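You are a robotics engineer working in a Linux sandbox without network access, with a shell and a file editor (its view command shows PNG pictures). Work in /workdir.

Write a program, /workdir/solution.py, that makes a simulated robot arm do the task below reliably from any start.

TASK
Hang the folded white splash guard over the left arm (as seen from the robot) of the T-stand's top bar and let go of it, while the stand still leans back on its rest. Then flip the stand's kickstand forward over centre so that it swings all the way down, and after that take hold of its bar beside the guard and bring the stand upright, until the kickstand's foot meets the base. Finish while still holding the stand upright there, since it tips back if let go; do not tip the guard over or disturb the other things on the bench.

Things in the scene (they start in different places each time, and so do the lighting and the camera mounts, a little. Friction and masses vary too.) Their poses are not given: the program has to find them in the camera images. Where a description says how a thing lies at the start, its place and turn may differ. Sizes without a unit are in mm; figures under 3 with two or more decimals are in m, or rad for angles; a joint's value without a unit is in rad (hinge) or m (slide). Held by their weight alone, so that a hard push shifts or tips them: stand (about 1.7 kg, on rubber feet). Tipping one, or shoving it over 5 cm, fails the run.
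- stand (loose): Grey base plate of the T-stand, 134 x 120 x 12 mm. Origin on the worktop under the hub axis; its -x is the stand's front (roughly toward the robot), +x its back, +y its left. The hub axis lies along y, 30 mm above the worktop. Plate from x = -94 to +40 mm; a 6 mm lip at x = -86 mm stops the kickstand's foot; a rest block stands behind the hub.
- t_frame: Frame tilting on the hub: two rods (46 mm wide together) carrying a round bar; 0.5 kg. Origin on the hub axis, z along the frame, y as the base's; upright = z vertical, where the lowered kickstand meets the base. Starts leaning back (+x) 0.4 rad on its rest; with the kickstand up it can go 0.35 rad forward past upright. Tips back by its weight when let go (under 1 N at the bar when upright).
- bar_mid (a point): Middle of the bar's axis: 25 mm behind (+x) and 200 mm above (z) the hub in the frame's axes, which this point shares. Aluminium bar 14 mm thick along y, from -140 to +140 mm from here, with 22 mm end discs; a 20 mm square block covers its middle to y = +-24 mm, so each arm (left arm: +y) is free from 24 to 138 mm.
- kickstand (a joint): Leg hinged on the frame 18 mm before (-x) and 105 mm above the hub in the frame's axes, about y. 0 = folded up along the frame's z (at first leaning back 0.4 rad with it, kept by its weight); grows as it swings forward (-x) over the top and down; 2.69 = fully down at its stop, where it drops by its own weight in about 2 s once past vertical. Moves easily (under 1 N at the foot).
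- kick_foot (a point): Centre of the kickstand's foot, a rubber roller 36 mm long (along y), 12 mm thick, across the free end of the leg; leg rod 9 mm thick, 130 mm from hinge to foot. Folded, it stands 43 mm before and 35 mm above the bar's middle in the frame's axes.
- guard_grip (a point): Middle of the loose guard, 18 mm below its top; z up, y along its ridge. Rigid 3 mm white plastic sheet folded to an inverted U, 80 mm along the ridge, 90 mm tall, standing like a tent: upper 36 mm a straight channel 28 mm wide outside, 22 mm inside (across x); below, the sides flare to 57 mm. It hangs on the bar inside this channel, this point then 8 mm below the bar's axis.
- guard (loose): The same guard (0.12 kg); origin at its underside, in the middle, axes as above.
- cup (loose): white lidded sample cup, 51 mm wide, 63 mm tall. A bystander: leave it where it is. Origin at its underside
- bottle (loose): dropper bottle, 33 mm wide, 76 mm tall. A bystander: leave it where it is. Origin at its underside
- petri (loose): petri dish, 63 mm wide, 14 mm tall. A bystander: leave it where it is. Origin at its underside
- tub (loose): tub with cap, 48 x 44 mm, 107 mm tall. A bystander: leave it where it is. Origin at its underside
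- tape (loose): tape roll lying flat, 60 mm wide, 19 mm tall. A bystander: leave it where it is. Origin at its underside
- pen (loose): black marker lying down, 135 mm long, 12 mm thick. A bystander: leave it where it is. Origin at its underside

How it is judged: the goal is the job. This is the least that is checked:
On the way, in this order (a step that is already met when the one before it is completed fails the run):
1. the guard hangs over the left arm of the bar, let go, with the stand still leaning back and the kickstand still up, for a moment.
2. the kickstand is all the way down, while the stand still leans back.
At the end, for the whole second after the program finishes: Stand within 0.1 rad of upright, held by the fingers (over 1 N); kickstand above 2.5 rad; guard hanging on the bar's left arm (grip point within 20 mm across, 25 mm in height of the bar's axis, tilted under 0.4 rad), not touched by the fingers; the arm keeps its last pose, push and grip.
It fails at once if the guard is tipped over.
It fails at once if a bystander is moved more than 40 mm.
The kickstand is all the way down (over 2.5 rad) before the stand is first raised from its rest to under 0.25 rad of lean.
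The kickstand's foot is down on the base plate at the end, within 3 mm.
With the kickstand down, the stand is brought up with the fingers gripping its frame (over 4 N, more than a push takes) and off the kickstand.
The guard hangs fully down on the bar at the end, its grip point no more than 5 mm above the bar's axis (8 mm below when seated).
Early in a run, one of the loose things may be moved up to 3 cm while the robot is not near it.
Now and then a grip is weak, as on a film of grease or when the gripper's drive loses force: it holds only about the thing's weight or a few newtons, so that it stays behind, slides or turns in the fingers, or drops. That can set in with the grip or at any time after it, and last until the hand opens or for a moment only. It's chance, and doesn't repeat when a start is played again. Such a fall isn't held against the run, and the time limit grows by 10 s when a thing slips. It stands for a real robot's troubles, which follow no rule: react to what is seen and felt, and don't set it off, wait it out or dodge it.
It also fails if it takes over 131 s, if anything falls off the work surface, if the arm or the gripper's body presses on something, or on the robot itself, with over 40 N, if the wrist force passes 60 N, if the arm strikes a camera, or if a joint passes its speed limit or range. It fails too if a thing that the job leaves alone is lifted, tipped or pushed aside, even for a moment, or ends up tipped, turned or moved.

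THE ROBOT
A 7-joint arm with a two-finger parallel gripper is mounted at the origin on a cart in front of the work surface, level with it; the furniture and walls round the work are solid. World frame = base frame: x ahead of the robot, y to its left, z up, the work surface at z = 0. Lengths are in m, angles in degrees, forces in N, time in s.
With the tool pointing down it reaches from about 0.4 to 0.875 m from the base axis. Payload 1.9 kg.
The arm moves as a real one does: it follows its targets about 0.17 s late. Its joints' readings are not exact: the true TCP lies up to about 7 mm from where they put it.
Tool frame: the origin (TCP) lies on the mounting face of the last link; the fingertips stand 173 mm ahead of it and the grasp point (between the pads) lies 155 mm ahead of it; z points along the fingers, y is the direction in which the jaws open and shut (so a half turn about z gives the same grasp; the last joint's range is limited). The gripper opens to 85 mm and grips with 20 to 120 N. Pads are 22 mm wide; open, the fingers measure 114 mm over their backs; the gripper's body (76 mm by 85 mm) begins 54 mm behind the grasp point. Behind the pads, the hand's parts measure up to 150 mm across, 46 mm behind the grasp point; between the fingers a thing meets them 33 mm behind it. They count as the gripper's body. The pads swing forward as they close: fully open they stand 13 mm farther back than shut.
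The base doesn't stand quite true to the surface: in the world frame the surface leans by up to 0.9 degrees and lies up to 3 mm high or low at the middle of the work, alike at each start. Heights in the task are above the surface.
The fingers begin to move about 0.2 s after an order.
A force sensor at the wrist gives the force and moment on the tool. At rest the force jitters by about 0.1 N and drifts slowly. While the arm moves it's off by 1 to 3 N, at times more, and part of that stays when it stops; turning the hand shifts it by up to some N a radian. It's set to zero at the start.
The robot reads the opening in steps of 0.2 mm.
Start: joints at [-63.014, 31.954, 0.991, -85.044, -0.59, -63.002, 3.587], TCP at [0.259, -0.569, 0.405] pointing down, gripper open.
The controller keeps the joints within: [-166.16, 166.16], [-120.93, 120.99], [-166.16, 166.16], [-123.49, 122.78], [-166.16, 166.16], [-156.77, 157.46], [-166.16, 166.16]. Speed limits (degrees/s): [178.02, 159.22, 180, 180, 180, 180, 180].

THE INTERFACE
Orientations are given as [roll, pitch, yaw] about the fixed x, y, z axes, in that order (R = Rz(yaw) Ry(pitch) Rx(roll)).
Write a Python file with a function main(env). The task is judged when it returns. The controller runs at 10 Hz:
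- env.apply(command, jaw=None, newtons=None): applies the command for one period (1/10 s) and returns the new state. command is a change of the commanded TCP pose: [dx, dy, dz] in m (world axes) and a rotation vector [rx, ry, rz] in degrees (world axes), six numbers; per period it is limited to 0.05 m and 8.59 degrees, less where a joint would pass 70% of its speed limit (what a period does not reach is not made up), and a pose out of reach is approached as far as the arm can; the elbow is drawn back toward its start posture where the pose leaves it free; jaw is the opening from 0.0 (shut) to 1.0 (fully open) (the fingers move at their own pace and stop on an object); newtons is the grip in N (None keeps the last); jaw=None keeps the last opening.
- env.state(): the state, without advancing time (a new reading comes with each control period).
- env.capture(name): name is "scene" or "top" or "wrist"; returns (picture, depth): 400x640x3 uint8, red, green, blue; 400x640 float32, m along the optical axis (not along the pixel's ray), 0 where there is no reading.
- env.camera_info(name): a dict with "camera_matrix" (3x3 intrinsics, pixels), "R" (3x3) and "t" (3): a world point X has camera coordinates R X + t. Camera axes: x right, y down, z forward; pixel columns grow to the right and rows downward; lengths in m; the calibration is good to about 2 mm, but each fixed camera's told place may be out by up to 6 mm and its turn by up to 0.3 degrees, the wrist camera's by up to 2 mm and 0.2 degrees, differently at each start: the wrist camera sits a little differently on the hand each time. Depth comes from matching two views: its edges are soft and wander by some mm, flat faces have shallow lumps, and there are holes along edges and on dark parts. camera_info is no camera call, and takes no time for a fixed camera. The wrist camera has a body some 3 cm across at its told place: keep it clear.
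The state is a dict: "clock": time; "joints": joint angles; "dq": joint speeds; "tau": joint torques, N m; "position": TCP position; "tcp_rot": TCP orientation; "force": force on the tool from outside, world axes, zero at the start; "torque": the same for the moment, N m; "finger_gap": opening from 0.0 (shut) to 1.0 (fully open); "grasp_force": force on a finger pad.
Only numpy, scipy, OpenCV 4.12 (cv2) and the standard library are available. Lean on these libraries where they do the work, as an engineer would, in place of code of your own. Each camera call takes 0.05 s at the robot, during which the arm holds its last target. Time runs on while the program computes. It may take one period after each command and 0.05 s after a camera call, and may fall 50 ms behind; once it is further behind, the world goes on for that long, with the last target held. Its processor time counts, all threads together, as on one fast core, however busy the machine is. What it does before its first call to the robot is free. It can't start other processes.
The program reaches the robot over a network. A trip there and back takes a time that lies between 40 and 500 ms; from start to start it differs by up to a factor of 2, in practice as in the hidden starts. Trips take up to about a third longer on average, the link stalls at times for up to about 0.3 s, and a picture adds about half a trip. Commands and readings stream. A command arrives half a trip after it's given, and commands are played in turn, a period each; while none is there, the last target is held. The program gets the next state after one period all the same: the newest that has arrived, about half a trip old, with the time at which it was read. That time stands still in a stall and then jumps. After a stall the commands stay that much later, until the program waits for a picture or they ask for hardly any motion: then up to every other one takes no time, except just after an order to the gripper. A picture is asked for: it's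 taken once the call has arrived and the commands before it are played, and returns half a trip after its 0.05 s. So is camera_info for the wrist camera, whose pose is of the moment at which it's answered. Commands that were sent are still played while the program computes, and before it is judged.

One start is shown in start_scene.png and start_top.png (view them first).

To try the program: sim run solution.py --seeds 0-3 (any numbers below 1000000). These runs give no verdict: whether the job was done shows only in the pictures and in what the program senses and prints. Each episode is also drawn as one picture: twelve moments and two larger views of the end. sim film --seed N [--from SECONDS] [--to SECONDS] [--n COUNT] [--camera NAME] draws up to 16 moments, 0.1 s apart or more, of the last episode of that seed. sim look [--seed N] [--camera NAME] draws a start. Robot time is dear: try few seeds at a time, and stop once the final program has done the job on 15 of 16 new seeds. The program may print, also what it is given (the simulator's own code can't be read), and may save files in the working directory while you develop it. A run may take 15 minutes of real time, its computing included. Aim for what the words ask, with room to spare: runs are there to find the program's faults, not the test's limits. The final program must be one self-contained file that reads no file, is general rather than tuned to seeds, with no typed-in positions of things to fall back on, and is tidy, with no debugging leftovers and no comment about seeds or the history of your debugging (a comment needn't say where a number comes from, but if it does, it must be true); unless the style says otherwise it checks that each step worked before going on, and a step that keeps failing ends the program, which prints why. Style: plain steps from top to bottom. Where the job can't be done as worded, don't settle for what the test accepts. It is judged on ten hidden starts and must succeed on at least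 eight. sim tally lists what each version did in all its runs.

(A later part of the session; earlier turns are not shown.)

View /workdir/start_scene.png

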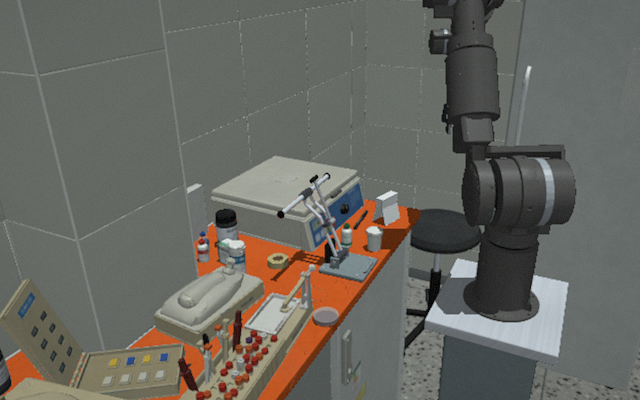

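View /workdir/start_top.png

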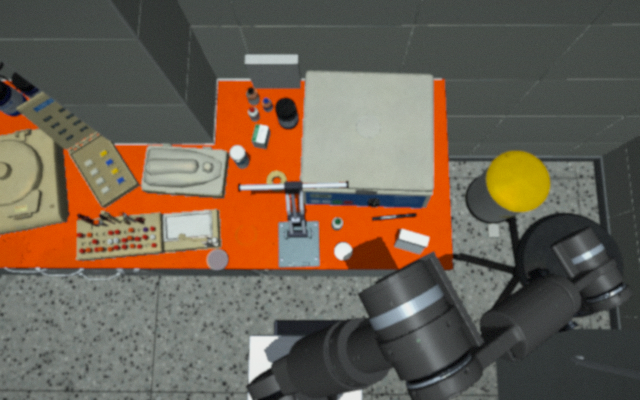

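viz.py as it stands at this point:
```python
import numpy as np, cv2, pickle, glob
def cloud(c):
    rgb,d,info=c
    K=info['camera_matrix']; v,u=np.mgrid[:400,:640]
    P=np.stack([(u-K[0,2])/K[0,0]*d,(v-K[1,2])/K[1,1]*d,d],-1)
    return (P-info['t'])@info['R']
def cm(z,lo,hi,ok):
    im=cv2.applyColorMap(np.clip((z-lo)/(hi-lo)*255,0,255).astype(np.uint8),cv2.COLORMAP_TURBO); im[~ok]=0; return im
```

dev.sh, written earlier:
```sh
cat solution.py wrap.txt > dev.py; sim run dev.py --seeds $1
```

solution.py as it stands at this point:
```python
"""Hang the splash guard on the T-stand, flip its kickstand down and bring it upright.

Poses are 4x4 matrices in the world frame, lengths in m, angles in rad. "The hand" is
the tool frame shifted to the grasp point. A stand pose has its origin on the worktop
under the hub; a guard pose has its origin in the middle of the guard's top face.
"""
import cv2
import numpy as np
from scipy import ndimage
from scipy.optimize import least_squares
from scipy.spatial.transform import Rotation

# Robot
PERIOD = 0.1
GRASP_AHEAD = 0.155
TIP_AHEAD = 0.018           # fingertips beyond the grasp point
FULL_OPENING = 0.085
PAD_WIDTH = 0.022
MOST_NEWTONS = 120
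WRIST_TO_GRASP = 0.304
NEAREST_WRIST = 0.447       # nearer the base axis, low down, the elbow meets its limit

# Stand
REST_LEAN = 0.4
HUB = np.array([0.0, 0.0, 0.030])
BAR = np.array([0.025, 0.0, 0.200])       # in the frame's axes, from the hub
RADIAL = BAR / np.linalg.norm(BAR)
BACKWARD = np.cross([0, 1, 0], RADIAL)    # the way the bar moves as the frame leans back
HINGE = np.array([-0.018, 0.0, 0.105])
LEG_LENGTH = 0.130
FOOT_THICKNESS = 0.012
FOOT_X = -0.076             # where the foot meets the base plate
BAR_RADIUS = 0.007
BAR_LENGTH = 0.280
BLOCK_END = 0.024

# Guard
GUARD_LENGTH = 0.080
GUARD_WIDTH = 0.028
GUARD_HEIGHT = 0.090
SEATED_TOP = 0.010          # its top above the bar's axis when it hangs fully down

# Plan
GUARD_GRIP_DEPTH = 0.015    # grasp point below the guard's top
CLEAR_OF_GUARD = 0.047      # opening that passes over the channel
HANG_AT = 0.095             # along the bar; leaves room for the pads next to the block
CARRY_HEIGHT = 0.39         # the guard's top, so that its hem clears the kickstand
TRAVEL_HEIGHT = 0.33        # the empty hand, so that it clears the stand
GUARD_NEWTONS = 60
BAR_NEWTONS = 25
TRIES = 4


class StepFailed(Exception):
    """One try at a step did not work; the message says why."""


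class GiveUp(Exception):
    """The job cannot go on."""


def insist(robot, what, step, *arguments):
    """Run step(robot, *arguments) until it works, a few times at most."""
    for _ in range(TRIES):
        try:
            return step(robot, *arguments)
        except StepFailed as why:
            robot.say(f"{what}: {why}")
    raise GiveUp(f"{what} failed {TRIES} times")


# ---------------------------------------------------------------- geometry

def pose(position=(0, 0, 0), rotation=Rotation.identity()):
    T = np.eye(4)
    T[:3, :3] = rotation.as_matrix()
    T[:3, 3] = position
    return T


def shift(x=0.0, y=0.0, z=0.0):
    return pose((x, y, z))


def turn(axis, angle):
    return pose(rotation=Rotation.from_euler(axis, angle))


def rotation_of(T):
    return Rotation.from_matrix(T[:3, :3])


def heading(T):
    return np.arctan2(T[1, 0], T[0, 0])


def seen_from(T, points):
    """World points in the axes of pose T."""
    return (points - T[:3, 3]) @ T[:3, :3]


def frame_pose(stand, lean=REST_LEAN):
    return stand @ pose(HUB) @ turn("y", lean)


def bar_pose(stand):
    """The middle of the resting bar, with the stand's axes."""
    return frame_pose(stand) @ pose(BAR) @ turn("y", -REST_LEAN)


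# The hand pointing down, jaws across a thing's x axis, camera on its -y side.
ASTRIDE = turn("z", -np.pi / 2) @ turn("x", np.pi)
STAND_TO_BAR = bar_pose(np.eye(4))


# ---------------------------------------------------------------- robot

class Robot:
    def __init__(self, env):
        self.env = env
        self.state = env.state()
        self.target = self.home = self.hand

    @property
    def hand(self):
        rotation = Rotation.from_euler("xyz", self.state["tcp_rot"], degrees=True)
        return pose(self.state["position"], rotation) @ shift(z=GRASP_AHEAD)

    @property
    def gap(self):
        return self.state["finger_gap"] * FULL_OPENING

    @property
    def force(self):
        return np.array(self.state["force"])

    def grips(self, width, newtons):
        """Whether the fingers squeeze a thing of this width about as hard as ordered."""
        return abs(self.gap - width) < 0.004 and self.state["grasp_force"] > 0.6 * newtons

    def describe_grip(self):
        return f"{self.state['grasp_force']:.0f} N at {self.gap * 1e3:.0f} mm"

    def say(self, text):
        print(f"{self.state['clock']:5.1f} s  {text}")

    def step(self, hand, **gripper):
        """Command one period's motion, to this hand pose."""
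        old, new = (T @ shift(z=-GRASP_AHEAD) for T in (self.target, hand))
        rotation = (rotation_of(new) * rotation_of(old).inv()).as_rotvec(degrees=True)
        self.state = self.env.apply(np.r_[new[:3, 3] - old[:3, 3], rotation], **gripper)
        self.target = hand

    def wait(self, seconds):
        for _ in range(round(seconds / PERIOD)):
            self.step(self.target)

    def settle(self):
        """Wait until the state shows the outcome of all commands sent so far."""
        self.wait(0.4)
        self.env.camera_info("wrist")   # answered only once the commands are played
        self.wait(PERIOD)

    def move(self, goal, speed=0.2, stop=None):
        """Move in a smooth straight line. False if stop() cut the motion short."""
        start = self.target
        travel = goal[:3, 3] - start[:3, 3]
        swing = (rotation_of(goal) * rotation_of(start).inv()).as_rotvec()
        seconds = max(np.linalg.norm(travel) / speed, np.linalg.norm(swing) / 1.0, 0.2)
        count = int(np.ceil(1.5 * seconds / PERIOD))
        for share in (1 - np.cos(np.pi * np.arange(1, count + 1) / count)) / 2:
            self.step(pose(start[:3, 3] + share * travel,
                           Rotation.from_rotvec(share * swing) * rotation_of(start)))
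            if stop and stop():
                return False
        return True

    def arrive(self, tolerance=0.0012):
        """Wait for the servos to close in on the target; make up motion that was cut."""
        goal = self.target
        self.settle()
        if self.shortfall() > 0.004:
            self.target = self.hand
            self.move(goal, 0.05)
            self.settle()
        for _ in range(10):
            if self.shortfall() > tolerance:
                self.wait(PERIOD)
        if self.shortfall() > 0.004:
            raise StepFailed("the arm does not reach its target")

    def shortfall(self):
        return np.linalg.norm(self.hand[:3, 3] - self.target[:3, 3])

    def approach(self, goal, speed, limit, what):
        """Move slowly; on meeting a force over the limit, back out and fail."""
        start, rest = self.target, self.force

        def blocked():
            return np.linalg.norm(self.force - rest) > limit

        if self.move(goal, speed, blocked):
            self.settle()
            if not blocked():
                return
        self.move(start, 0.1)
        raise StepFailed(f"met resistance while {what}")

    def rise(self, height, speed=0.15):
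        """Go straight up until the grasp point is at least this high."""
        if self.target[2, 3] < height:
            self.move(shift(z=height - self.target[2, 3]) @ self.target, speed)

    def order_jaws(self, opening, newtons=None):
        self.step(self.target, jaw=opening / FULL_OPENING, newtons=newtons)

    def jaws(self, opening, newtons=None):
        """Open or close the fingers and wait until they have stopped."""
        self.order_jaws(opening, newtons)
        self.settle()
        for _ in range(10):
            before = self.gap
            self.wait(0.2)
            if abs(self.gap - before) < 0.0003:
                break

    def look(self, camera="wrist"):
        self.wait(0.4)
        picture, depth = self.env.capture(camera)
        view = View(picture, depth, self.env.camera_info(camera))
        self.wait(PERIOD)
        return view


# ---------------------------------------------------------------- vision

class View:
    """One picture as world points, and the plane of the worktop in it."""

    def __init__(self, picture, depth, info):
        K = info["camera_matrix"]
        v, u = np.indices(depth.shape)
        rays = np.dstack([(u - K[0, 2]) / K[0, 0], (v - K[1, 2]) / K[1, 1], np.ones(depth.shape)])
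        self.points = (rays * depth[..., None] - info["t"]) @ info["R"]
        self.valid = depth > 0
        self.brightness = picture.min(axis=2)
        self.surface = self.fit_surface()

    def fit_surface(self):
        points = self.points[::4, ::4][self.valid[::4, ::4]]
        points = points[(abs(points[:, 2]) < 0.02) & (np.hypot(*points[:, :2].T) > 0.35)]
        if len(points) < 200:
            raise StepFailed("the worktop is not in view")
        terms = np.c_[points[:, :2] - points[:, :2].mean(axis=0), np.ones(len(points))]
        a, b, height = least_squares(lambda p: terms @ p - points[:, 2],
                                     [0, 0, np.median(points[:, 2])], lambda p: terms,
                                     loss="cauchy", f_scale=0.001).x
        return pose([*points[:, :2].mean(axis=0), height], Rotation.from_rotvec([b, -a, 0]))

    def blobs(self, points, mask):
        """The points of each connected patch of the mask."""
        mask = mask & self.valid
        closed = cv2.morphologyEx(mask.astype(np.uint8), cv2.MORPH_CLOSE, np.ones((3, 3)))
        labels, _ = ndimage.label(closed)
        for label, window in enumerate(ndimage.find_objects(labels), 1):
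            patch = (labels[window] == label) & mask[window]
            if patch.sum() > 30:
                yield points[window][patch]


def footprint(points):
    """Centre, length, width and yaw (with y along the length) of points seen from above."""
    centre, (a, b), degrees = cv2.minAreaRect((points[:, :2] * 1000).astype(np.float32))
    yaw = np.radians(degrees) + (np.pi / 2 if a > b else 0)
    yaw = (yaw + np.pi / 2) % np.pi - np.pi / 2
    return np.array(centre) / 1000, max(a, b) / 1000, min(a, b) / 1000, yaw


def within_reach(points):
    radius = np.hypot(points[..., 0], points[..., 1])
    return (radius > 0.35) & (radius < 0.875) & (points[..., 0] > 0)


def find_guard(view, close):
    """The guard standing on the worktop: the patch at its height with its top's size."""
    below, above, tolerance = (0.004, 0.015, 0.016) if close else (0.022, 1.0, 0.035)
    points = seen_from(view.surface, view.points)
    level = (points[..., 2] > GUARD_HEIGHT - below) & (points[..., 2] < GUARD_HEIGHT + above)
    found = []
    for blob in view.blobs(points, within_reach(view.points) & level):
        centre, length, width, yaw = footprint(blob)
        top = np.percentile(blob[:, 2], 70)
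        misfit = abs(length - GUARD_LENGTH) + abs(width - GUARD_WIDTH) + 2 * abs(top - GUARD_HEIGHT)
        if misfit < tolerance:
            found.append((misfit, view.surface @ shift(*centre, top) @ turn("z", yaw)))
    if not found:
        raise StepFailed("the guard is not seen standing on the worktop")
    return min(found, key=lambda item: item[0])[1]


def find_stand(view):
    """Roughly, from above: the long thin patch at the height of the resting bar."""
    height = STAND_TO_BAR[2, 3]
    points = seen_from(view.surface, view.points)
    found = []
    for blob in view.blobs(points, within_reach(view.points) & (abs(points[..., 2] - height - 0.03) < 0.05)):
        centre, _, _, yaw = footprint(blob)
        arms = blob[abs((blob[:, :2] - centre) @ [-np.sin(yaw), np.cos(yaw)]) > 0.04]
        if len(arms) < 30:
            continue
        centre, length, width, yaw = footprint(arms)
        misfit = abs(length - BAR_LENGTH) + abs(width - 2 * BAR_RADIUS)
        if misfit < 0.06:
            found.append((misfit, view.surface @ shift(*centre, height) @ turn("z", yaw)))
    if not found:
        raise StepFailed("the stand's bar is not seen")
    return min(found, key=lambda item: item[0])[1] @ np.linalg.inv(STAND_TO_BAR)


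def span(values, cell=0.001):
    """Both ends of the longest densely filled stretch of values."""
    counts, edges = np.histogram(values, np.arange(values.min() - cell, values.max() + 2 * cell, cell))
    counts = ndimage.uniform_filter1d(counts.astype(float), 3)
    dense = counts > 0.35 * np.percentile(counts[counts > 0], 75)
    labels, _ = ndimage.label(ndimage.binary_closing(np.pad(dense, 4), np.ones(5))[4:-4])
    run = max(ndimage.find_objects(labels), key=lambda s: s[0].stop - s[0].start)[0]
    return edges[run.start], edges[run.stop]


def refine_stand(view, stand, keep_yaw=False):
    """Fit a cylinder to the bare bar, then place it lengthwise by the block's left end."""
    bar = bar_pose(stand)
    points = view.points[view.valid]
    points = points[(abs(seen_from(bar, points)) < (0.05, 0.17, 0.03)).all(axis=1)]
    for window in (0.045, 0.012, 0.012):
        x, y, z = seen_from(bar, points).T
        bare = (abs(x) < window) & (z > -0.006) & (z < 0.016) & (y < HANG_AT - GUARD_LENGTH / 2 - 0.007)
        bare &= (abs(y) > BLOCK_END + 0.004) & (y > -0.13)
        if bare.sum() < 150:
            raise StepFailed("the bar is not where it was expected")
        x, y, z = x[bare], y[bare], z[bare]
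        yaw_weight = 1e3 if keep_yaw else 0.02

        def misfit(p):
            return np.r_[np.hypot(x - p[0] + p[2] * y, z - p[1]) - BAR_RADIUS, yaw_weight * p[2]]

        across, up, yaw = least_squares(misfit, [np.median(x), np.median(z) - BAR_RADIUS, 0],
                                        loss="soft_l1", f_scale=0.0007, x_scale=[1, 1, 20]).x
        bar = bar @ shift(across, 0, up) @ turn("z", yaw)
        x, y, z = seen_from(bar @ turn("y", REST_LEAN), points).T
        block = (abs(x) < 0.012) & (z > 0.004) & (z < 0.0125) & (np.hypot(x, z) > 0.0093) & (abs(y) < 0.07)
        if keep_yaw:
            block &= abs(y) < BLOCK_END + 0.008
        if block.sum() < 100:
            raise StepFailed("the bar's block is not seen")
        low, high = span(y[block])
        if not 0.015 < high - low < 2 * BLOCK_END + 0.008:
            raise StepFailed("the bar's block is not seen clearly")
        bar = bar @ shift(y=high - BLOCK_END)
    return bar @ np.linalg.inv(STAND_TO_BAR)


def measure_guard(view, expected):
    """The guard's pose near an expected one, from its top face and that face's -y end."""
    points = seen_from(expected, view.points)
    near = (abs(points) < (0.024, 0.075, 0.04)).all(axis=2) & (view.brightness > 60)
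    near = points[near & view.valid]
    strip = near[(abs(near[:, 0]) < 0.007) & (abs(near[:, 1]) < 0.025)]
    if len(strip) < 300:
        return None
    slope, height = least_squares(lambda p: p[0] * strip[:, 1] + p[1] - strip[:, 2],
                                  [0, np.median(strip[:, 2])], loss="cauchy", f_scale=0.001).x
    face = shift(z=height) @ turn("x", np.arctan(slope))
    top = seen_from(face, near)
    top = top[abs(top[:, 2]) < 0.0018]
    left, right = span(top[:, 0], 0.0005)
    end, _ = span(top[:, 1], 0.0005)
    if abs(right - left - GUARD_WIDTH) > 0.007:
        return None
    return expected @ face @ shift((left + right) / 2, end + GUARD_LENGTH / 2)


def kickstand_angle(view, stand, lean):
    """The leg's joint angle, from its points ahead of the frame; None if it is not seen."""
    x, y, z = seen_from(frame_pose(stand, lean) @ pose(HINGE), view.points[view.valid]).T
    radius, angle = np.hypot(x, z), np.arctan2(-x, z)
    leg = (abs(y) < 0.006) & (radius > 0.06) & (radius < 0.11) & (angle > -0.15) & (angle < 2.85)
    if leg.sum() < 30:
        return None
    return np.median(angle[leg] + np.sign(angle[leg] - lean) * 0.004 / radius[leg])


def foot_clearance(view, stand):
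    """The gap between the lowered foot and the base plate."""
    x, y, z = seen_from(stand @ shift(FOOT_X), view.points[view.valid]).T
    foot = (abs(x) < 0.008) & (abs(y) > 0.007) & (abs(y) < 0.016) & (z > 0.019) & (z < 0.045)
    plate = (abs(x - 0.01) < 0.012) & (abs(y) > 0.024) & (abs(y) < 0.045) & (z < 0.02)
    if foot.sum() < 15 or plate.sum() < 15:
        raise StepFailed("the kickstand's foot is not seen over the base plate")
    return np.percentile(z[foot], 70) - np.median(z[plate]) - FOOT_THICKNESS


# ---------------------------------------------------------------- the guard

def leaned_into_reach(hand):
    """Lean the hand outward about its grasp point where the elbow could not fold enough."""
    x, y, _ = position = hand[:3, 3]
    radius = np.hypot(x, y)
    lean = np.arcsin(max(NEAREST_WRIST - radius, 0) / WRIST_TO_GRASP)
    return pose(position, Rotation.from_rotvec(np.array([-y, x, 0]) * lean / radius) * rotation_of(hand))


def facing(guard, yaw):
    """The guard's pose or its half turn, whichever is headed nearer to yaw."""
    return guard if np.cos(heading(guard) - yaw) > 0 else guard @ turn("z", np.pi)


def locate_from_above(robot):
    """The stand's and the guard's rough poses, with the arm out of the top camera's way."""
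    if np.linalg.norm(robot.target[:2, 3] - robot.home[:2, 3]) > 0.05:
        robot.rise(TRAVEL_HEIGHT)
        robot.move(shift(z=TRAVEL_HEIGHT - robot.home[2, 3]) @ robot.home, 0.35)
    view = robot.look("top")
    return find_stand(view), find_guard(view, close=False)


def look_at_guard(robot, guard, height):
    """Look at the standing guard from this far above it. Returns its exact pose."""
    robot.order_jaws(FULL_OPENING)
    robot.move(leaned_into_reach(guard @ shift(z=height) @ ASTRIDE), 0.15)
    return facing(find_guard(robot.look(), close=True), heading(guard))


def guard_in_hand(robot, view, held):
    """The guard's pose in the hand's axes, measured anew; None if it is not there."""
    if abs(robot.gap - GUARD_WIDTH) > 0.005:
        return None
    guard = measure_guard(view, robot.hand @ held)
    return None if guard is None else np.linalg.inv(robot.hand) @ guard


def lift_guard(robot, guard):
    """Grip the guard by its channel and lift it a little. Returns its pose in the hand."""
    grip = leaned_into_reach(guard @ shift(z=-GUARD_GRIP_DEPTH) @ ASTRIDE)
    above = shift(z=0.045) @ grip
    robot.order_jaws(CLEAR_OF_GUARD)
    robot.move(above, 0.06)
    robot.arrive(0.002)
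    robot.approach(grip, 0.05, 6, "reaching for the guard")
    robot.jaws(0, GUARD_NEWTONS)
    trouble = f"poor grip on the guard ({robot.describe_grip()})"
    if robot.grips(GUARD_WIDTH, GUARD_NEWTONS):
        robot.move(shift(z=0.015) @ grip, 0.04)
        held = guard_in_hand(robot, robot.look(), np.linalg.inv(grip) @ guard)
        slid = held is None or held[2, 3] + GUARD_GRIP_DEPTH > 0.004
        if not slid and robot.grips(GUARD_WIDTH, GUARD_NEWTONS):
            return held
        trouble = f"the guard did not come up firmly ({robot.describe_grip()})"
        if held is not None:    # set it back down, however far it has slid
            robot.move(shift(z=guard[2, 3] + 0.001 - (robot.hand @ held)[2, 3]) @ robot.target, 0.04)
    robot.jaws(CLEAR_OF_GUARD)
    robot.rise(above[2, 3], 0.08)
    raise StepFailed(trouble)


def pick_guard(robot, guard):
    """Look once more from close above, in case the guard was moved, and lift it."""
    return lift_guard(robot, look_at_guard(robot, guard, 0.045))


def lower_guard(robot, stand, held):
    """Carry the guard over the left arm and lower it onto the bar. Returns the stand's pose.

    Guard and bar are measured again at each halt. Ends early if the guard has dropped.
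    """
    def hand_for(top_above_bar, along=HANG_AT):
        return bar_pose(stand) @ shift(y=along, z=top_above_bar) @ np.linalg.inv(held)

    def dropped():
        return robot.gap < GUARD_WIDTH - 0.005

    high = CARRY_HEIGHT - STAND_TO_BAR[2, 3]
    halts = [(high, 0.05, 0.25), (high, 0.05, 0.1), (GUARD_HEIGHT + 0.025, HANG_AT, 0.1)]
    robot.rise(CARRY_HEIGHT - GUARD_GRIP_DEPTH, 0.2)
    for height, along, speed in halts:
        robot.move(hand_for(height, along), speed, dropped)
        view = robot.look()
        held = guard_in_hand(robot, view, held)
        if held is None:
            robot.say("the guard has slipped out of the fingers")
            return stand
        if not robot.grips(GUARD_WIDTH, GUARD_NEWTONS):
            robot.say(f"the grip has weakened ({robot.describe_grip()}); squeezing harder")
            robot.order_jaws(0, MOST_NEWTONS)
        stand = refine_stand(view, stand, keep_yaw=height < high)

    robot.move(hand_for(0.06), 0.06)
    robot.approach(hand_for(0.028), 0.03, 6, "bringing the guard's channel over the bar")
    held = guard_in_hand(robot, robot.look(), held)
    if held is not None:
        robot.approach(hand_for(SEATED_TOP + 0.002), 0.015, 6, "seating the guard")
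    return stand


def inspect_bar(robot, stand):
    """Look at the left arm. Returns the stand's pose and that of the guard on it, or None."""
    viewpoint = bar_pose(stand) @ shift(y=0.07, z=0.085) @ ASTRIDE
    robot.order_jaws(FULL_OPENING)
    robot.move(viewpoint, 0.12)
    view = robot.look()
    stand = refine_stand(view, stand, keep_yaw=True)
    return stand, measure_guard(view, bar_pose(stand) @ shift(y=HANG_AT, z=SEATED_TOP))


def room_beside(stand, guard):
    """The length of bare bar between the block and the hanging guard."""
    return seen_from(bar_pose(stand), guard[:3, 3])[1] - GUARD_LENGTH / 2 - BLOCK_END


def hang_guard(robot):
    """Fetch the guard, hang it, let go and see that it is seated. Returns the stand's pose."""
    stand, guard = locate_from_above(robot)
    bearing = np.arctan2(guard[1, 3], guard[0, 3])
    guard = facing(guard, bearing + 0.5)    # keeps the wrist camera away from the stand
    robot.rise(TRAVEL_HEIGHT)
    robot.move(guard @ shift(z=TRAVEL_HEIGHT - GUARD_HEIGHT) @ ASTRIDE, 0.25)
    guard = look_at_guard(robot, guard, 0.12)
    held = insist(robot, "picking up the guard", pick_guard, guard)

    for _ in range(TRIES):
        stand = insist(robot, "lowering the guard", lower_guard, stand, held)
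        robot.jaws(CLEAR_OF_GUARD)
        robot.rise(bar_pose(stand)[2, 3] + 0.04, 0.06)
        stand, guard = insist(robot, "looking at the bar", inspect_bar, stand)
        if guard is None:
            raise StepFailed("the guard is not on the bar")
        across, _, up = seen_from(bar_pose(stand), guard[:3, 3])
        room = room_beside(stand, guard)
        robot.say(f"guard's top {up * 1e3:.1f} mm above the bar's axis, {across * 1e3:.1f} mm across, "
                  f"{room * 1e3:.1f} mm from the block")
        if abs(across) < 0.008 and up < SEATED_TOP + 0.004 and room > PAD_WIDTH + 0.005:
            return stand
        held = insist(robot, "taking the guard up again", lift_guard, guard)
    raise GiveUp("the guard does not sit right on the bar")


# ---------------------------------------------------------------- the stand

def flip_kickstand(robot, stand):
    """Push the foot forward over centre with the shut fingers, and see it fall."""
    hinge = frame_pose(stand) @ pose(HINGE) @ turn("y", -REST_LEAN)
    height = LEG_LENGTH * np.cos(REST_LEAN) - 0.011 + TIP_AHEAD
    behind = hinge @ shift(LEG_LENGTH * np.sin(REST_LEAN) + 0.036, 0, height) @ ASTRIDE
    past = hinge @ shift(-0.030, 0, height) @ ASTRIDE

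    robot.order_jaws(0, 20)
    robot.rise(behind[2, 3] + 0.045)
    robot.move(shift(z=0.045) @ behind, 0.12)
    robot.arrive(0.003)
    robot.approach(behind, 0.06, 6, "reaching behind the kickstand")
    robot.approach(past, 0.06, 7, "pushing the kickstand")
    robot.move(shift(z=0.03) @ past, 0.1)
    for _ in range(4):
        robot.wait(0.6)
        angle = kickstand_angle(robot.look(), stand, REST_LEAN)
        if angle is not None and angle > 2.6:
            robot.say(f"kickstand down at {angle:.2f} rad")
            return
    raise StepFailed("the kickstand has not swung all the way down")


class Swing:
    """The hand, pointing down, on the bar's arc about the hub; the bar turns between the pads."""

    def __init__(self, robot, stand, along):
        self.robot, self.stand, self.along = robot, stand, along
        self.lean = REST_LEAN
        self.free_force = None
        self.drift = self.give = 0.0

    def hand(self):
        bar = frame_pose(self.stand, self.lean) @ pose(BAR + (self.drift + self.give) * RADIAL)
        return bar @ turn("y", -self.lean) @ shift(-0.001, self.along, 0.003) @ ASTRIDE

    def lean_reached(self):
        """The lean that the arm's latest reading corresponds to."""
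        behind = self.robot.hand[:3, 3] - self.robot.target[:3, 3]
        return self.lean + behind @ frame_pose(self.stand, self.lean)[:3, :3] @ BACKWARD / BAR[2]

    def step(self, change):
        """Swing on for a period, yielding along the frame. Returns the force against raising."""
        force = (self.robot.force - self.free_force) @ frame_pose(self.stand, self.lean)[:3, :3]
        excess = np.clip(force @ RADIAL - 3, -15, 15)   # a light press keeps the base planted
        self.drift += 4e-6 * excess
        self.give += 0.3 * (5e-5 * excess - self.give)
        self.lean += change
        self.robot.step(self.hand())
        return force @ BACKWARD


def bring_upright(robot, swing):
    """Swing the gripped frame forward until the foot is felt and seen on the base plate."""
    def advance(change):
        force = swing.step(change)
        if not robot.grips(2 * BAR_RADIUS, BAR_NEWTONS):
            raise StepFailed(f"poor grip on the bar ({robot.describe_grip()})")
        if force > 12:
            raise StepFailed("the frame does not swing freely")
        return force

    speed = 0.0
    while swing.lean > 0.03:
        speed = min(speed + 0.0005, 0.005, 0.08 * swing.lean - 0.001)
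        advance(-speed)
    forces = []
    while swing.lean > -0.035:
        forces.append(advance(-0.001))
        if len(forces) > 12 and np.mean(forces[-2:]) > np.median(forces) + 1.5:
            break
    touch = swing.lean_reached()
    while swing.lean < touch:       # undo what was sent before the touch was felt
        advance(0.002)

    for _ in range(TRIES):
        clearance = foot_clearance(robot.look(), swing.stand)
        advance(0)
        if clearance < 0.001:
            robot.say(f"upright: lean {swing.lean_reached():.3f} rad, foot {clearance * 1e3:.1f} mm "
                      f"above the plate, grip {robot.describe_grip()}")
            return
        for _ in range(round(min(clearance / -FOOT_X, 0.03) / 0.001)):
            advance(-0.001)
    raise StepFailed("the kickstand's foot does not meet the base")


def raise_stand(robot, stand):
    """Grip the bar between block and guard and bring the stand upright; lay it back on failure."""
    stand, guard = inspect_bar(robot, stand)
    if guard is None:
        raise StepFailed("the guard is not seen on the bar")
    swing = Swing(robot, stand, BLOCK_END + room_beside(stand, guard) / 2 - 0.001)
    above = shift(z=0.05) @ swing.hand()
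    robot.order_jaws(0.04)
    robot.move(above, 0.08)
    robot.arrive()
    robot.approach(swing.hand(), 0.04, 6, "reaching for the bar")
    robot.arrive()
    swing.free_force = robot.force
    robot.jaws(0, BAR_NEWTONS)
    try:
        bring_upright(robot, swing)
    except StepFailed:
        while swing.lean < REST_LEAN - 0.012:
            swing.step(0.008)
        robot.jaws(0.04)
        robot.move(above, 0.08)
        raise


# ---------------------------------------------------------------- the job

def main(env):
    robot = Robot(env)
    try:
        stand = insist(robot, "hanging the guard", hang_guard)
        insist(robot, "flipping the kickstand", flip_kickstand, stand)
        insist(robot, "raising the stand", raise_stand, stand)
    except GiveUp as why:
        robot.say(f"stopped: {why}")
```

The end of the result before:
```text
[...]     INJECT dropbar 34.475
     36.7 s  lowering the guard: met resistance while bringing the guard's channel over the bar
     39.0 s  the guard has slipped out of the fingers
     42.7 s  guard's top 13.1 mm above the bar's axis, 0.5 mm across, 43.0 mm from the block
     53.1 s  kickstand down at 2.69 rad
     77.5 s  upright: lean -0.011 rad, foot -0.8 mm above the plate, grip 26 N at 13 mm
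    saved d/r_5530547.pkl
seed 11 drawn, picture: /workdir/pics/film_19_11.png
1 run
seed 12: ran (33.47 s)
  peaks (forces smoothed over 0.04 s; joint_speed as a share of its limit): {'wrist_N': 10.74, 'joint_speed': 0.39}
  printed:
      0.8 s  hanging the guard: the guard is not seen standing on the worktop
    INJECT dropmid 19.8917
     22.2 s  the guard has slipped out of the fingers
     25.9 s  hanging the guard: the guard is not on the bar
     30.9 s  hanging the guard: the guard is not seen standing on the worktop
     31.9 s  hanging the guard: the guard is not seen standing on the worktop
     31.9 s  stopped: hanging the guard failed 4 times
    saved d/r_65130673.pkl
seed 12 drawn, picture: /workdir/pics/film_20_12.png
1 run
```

```bash
cd /workdir; python3 - <<'E'
from viz import *
import solution as S
t=[]
for f,ix in (('63160801',(3,4,-1)),('65130673',(0,5,-1)),('5530547',(-5,-4,-1))):
    r=pickle.load(open(f'd/r_{f}.pkl','rb'))
    row=[]
    for i in ix:
        p=r['pics'][i];im=p[2][...,::-1]
        if p[0]=='top': im=cv2.resize(im[120:320,190:510],(640,400))
        row.append(im)
    t.append(np.hstack(row))
cv2.imwrite('a.png',np.vstack(t))
r=pickle.load(open('d/r_65130673.pkl','rb'))
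for p in r['pics'][:2]:
    v=S.View(*p[2:]);P=S.seen_from(v.surface,v.points)
    for b in v.blobs(P,S.within_reach(v.points)&(P[...,2]>.068)):
        c,l,w,y=S.footprint(b);print(np.round([*(c+v.surface[:2,3]),l,w,np.percentile(b[:,2],70)],3),len(b))
    print()
for c,k,st in pickle.load(open('d/r_52180746.pkl','rb'))['log']:
    if np.linalg.norm(st['force'])>18: print(round(st['clock'],1),st['force'].round(1),(c[:3]*1e3).round(1))
E
```

View /workdir/a.png

```text
[0.735 0.372 0.231 0.093 0.625] 15728
[0.667 0.046 0.858 0.396 0.143] 17750
[0.808 0.064 0.071 0.057 0.108] 321
[0.483 0.715 0.051 0.024 0.081] 135
[0.474 0.6   0.088 0.04  0.101] 214
[0.478 0.522 0.039 0.022 0.112] 84
[0.475 0.474 0.028 0.015 0.096] 42
[0.417 0.305 0.117 0.025 0.101] 185
[ 0.23  -0.547  0.464  0.275  0.677] 8168
[ 0.282 -0.34   0.254  0.197  0.721] 1090
[ 0.382 -0.106  0.031  0.028  0.072] 43
[ 0.098 -0.792  0.141  0.084  0.241] 2354

[0.734 0.373 0.233 0.094 0.624] 15781
[0.667 0.051 0.861 0.396 0.143] 17607
[0.804 0.067 0.067 0.066 0.107] 354
[0.482 0.715 0.051 0.025 0.079] 118
[0.475 0.605 0.089 0.042 0.102] 190
[0.477 0.52  0.036 0.026 0.112] 103
[0.474 0.474 0.03  0.015 0.095] 44
[0.415 0.304 0.117 0.025 0.102] 213
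[ 0.228 -0.544  0.479  0.276  0.676] 8365
[ 0.396 -0.326  0.075  0.036  0.089] 258
[ 0.265 -0.267  0.182  0.086  0.722] 788
[ 0.096 -0.792  0.14   0.082  0.238] 2330

23.8 [ 1.7  2.5 33.5] [0. 0. 0.]
23.9 [ 1.9  2.5 33.5] [0. 0. 0.]
24.0 [ 1.9  2.5 33.5] [0. 0. 0.]
24.1 [ 1.8  2.5 33.4] [0. 0. 1.]
24.2 [ 1.8  2.5 33.5] [0.  0.  2.7]
24.3 [ 1.8  2.5 33.6] [0.  0.  3.7]
24.4 [ 1.8  2.2 33.5] [0.  0.  3.8]
24.5 [ 1.8  2.3 33.3] [0.  0.  2.7]
24.6 [ 2.4  2.4 27.8] [0. 0. 1.]
69.8 [12.2  2.5 16.3] [-0.8 -0.1  0.6]
69.9 [11.3  0.  14.6] [-0.8 -0.1  0.6]
70.0 [11.4 -2.  14.3] [-0.8 -0.1  0.6]
74.0 [ 9.7  5.8 20.2] [ 1.5  0.2 -0.6]
74.1 [ 7.9  2.5 18. ] [ 1.6  0.2 -0.5]
74.2 [ 8.9 -0.9 17.6] [ 1.5  0.2 -0.5]
74.3 [ 8.9 -3.2 18.1] [ 1.5  0.2 -0.5]
74.4 [ 9.3 -4.3 17.8] [ 1.5  0.2 -0.6]
74.5 [ 8.8 -4.8 17.5] [ 1.5  0.2 -0.6]
74.6 [ 8.9 -4.8 16.6] [ 1.5  0.2 -0.6]
74.7 [ 7.6 -2.8 16.1] [ 1.5  0.2 -0.6]
```

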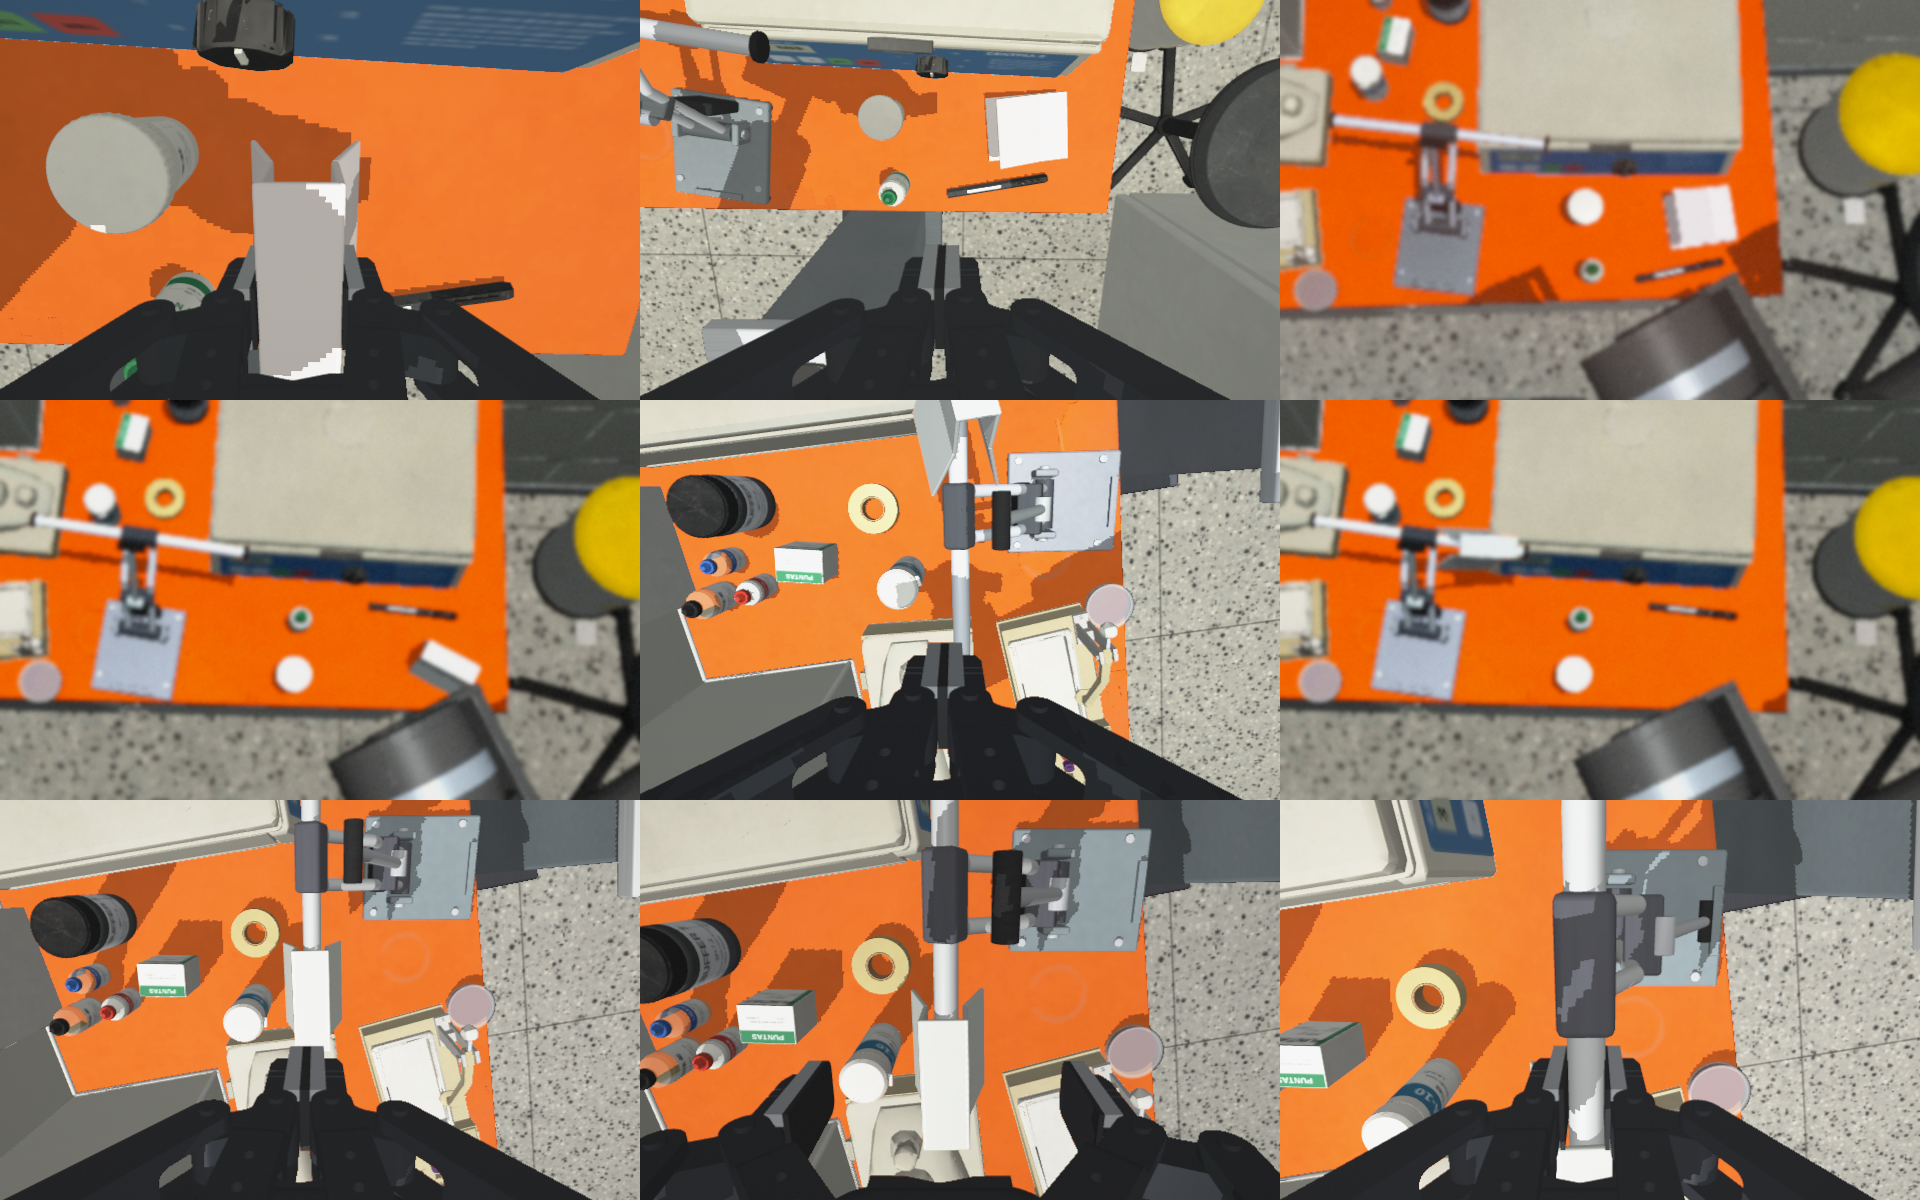

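```bash
cd /workdir; python3 - <<'E'
import pickle,numpy as np
for c,k,st in pickle.load(open('d/r_52180746.pkl','rb'))['log']:
    if 21.5<st['clock']<25.2: print(round(st['clock'],1),k,st['force'].round(1),(c[:3]*1e3).round(1),(st['position']*1e3).round(1),round(st['finger_gap']*85,1),round(st['grasp_force']))
import glob
for f in glob.glob('d/r_*'):
    L=pickle.load(open(f,'rb'))['log']
    print(f,[np.max([l[2]['force'][2] for l in L[i:i+20]]).round(1) for i,l in enumerate(L) if l[1].get('newtons')==60])
E
```

```text
21.6 {} [-0.1 -0.8 -0.3] [ 0.   0.  -4.8] [ 385.1 -201.3  268.7] 47.0 0
21.7 {} [-0.5 -0.5 -0.3] [ 0.   0.  -4.3] [ 385.1 -201.3  264.3] 47.0 0
21.8 {} [ 0.3  0.1 -0.1] [ 0.   0.  -3.6] [ 385.1 -201.3  259.5] 47.0 0
21.9 {} [ 0.2  0.1 -0.5] [ 0.   0.  -2.7] [ 385.  -201.3  254.5] 47.0 0
22.0 {} [-0.6 -0.5  0.4] [ 0.   0.  -1.7] [ 385.  -201.3  250. ] 47.0 0
22.1 {} [-0.5 -0.3 -0.4] [ 0.   0.  -0.6] [ 385.  -201.3  244.7] 47.0 0
22.2 {} [-0.5 -0.6  0.3] [0. 0. 0.] [ 385.  -201.3  241. ] 47.0 0
22.3 {} [-1.3 -0.3 -1. ] [0. 0. 0.] [ 385.  -201.3  237.7] 47.0 0
22.4 {} [-0.5 -0.2 -0.2] [0. 0. 0.] [ 385.  -201.3  235.2] 47.0 0
22.5 {} [ 0.  -0.3 -0.3] [0. 0. 0.] [ 385.  -201.3  233.8] 47.0 0
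22.9 {} [-0.1 -0.5 -0.2] [0. 0. 0.] [ 385.1 -201.3  233.3] 47.0 0
23.0 {'jaw': 0.0, 'newtons': 60} [-0.1 -0.5 -0.1] [0. 0. 0.] [ 385.1 -201.3  233.3] 47.0 0
23.1 {} [-0.2 -0.6 -0.2] [0. 0. 0.] [ 385.1 -201.3  233.3] 47.0 0
23.2 {} [-0.1 -0.5 -0.3] [0. 0. 0.] [ 385.1 -201.3  233.3] 47.0 0
23.3 {} [-0.1 -0.6 -0.2] [0. 0. 0.] [ 385.1 -201.3  233.3] 47.0 0
23.4 {} [-0.  -0.5 -0.2] [0. 0. 0.] [ 385.1 -201.3  233.2] 47.0 0
23.8 {} [ 1.7  2.5 33.5] [0. 0. 0.] [ 385.2 -201.3  233.1] 27.9 60
23.9 {} [ 1.9  2.5 33.5] [0. 0. 0.] [ 385.2 -201.3  233.1] 27.9 60
24.0 {} [ 1.9  2.5 33.5] [0. 0. 0.] [ 385.2 -201.3  233.1] 27.9 60
24.1 {} [ 1.8  2.5 33.4] [0. 0. 1.] [ 385.2 -201.3  233.1] 27.9 60
24.2 {} [ 1.8  2.5 33.5] [0.  0.  2.7] [ 385.2 -201.3  233.1] 27.9 60
24.3 {} [ 1.8  2.5 33.6] [0.  0.  3.7] [ 385.2 -201.3  233.1] 27.9 60
24.4 {} [ 1.8  2.2 33.5] [0.  0.  3.8] [ 385.2 -201.3  233.1] 27.9 60
24.5 {} [ 1.8  2.3 33.3] [0.  0.  2.7] [ 385.2 -201.3  233.1] 27.9 60
24.6 {} [ 2.4  2.4 27.8] [0. 0. 1.] [ 385.2 -201.3  233.1] 27.9 58
24.7 {} [-0.1  0.4 -2.1] [0. 0. 0.] [ 384.5 -200.9  234.3] 27.6 58
24.8 {} [-1.   0.2 -2.6] [0. 0. 0.] [ 383.5 -200.2  236.8] 27.6 58
24.9 {} [-0.4  0.1 -2.1] [0. 0. 0.] [ 382.9 -199.7  240.9] 27.6 58
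25.0 {} [-1.   0.  -1.9] [0. 0. 0.] [ 381.9 -200.   244.4] 27.6 58
d/r_88382982.pkl [np.float64(13.9)]
d/r_50324152.pkl [np.float64(13.7)]
d/r_5530547.pkl [np.float64(1.0), np.float64(12.8)]
d/r_35696781.pkl [np.float64(13.7)]
d/r_63160801.pkl [np.float64(13.0)]
d/r_39230602.pkl [np.float64(13.8)]
d/r_80466386.pkl [np.float64(0.8)]
d/r_54681374.pkl [np.float64(14.6)]
d/r_52180746.pkl [np.float64(0.1), np.float64(33.6)]
d/r_45117940.pkl [np.float64(15.8)]
d/r_65130673.pkl [np.float64(11.0)]
d/r_37855134.pkl [np.float64(1.5)]
d/r_37445801.pkl [np.float64(12.9)]
d/r_19166339.pkl [np.float64(10.2)]
```

```bash
cd /workdir; python3 - <<'E'
s=open('solution.py').read()
def rep(a,b):
    global s
    assert a in s,a
    s=s.replace(a,b)
rep("(0.022, 1.0, 0.035)","(0.022, 0.1, 0.035)")
rep("MOST_NEWTONS = 120","LEAST_NEWTONS, MOST_NEWTONS = 20, 120")
rep("robot.order_jaws(0, 20)","robot.order_jaws(0, LEAST_NEWTONS)")
rep("self.target = self.home = self.hand","self.target = self.hand")
rep("BLOCK_END = 0.024\n","BLOCK_END = 0.024\nDISC_START = 0.138\n")
a=s.index("def locate_from_above(");b=s.index("def look_at_guard(")
s=s[:a]+'''def locate_stand(robot):
    return find_stand(robot.look("top"))


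def locate_guard(robot, stand):
    """The guard's rough pose from the top camera; if it is hidden, move the arm aside."""
    try:
        return find_guard(robot.look("top"), close=False)
    except StepFailed:
        robot.rise(TRAVEL_HEIGHT)
        robot.move(bar_pose(stand) @ shift(y=HANG_AT, z=0.15) @ ASTRIDE, 0.25)
        return find_guard(robot.look("top"), close=False)


'''+s[b:]
rep('''    robot.jaws(0, GUARD_NEWTONS)
    trouble = f"poor grip on the guard ({robot.describe_grip()})"
    if robot.grips(GUARD_WIDTH, GUARD_NEWTONS):
        robot.move(shift(z=0.015) @ grip, 0.04)
''','''    robot.jaws(0, LEAST_NEWTONS)    # a hard squeeze would press the guard into the worktop
    trouble = f"poor grip on the guard ({robot.describe_grip()})"
    if robot.grips(GUARD_WIDTH, LEAST_NEWTONS):
        robot.move(shift(z=0.012) @ grip, 0.04)
        robot.order_jaws(0, GUARD_NEWTONS)
        robot.wait(0.2)
''')
rep('''    def hand_for(top_above_bar, along=HANG_AT):
        return bar_pose(stand) @ shift(y=along,''','''    def hand_for(top_above_bar):
        return bar_pose(stand) @ shift(y=HANG_AT,''')
rep('''    halts = [(high, 0.05, 0.25), (high, 0.05, 0.1), (GUARD_HEIGHT + 0.025, HANG_AT, 0.1)]
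''','')
rep('''    for height, along, speed in halts:
        robot.move(hand_for(height, along), speed, dropped)''','''    for height, speed in ((high, 0.25), (high, 0.1), (GUARD_HEIGHT + 0.025, 0.1)):
        robot.move(hand_for(height), speed, dropped)''')
rep("refine_stand(view, stand, keep_yaw=height < high)","refine_stand(view, stand, close=height < high)")
rep("keep_yaw=True","close=True")
rep('''def refine_stand(view, stand, keep_yaw=False):
    """Fit a cylinder to the bare bar, then place it lengthwise by the block's left end."""
''','''def refine_stand(view, stand, close):
    """Fit a cylinder to the bare bar, then place it lengthwise by the block's left end.

    A close view shows only a short piece of bar beside the guard, so it keeps the yaw.
    """
    bare_end = HANG_AT - GUARD_LENGTH / 2 - 0.007 if close else 0.125
''')
rep('''        bare = (abs(x) < window) & (z > -0.006) & (z < 0.016) & (y < HANG_AT - GUARD_LENGTH / 2 - 0.007)
        bare &= (abs(y) > BLOCK_END + 0.004) & (y > -0.13)''','''        bare = (abs(x) < window) & (z > -0.006) & (z < 0.016)
        bare &= (abs(y) > BLOCK_END + 0.004) & (y > -0.125) & (y < bare_end)''')
rep("1e3 if keep_yaw","1e3 if close")
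rep('''        block = (abs(x) < 0.012) & (z > 0.004) & (z < 0.0125) & (np.hypot(x, z) > 0.0093) & (abs(y) < 0.07)
        if keep_yaw:
            block &= abs(y) < BLOCK_END + 0.008
''','''        block = (abs(x) < 0.012) & (z > 0.004) & (z < 0.0125) & (np.hypot(x, z) > 0.0093)
        block &= abs(y) < BLOCK_END + (0.008 if close else 0.05)
''')
rep('''def hang_guard(robot):''','''def hang_guard(robot, stand):''')
rep("    stand, guard = locate_from_above(robot)\n","    guard = locate_guard(robot, stand)\n")
rep("        if abs(across) < 0.008 and up < SEATED_TOP + 0.004 and room > PAD_WIDTH + 0.005:","""        seated = abs(across) < 0.008 and up < SEATED_TOP + 0.003
        if seated and PAD_WIDTH + 0.005 < room < DISC_START - BLOCK_END - GUARD_LENGTH + 0.002:""")
rep('''        stand = insist(robot, "hanging the guard", hang_guard)''','''        stand = insist(robot, "finding the stand", locate_stand)
        stand = insist(robot, "hanging the guard", hang_guard, stand)''')
rep("swing.step(0.008)","swing.step(0.006)")
open('solution.py','w').write(s)
E
sed -i "s/k.get('newtons')==60 and not F.get('stay')/k.get('newtons')==20 and not F.get('stay')/" wrap.txt
sh dev.sh 11 dropbar; sh dev.sh 12; sh dev.sh 0; sh dev.sh 9
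```

```text
seed 11: ran (71.9 s)
  peaks (forces smoothed over 0.04 s; joint_speed as a share of its limit): {'wrist_N': 26.34, 'joint_speed': 0.23}
  printed:
    INJECT dropbar 27.4667
     29.8 s  lowering the guard: met resistance while bringing the guard's channel over the bar
     32.1 s  the guard has slipped out of the fingers
     35.8 s  guard's top 11.4 mm above the bar's axis, 1.7 mm across, 31.0 mm from the block
     46.1 s  kickstand down at 2.69 rad
     70.3 s  upright: lean -0.009 rad, foot -0.7 mm above the plate, grip 26 N at 13 mm
    saved d/r_1643532.pkl
seed 11 drawn, picture: /workdir/pics/film_21_11.png
1 run
seed 12: ran (63.97 s)
  peaks (forces smoothed over 0.04 s; joint_speed as a share of its limit): {'wrist_N': 21.55, 'joint_speed': 0.39}
  printed:
     38.7 s  guard's top 10.4 mm above the bar's axis, -0.4 mm across, 31.5 mm from the block
     45.0 s  flipping the kickstand: met resistance while pushing the kickstand
     50.8 s  flipping the kickstand: met resistance while pushing the kickstand
     56.6 s  flipping the kickstand: met resistance while pushing the kickstand
     62.4 s  flipping the kickstand: met resistance while pushing the kickstand
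     62.4 s  stopped: flipping the kickstand failed 4 times
    saved d/r_99041792.pkl
seed 12 drawn, picture: /workdir/pics/film_22_12.png
1 run
seed 0: ran (71.3 s)
  peaks (forces smoothed over 0.04 s; joint_speed as a share of its limit): {'wrist_N': 17.02, 'joint_speed': 0.43}
  printed:
     36.1 s  guard's top 10.8 mm above the bar's axis, -1.1 mm across, 31.3 mm from the block
     46.1 s  kickstand down at 2.70 rad
     69.8 s  upright: lean -0.014 rad, foot -0.6 mm above the plate, grip 26 N at 13 mm
    saved d/r_51374344.pkl
seed 0 drawn, picture: /workdir/pics/film_23_0.png
1 run
seed 9: ran (75.89 s)
  peaks (forces smoothed over 0.04 s; joint_speed as a share of its limit): {'wrist_N': 19.41, 'joint_speed': 0.21}
  printed:
     39.3 s  guard's top 10.7 mm above the bar's axis, 0.4 mm across, 32.1 mm from the block
     49.7 s  kickstand down at 2.70 rad
     74.3 s  upright: lean -0.009 rad, foot -0.8 mm above the plate, grip 26 N at 13 mm
    saved d/r_63341298.pkl
seed 9 drawn, picture: /workdir/pics/film_24_9.png
1 run
```

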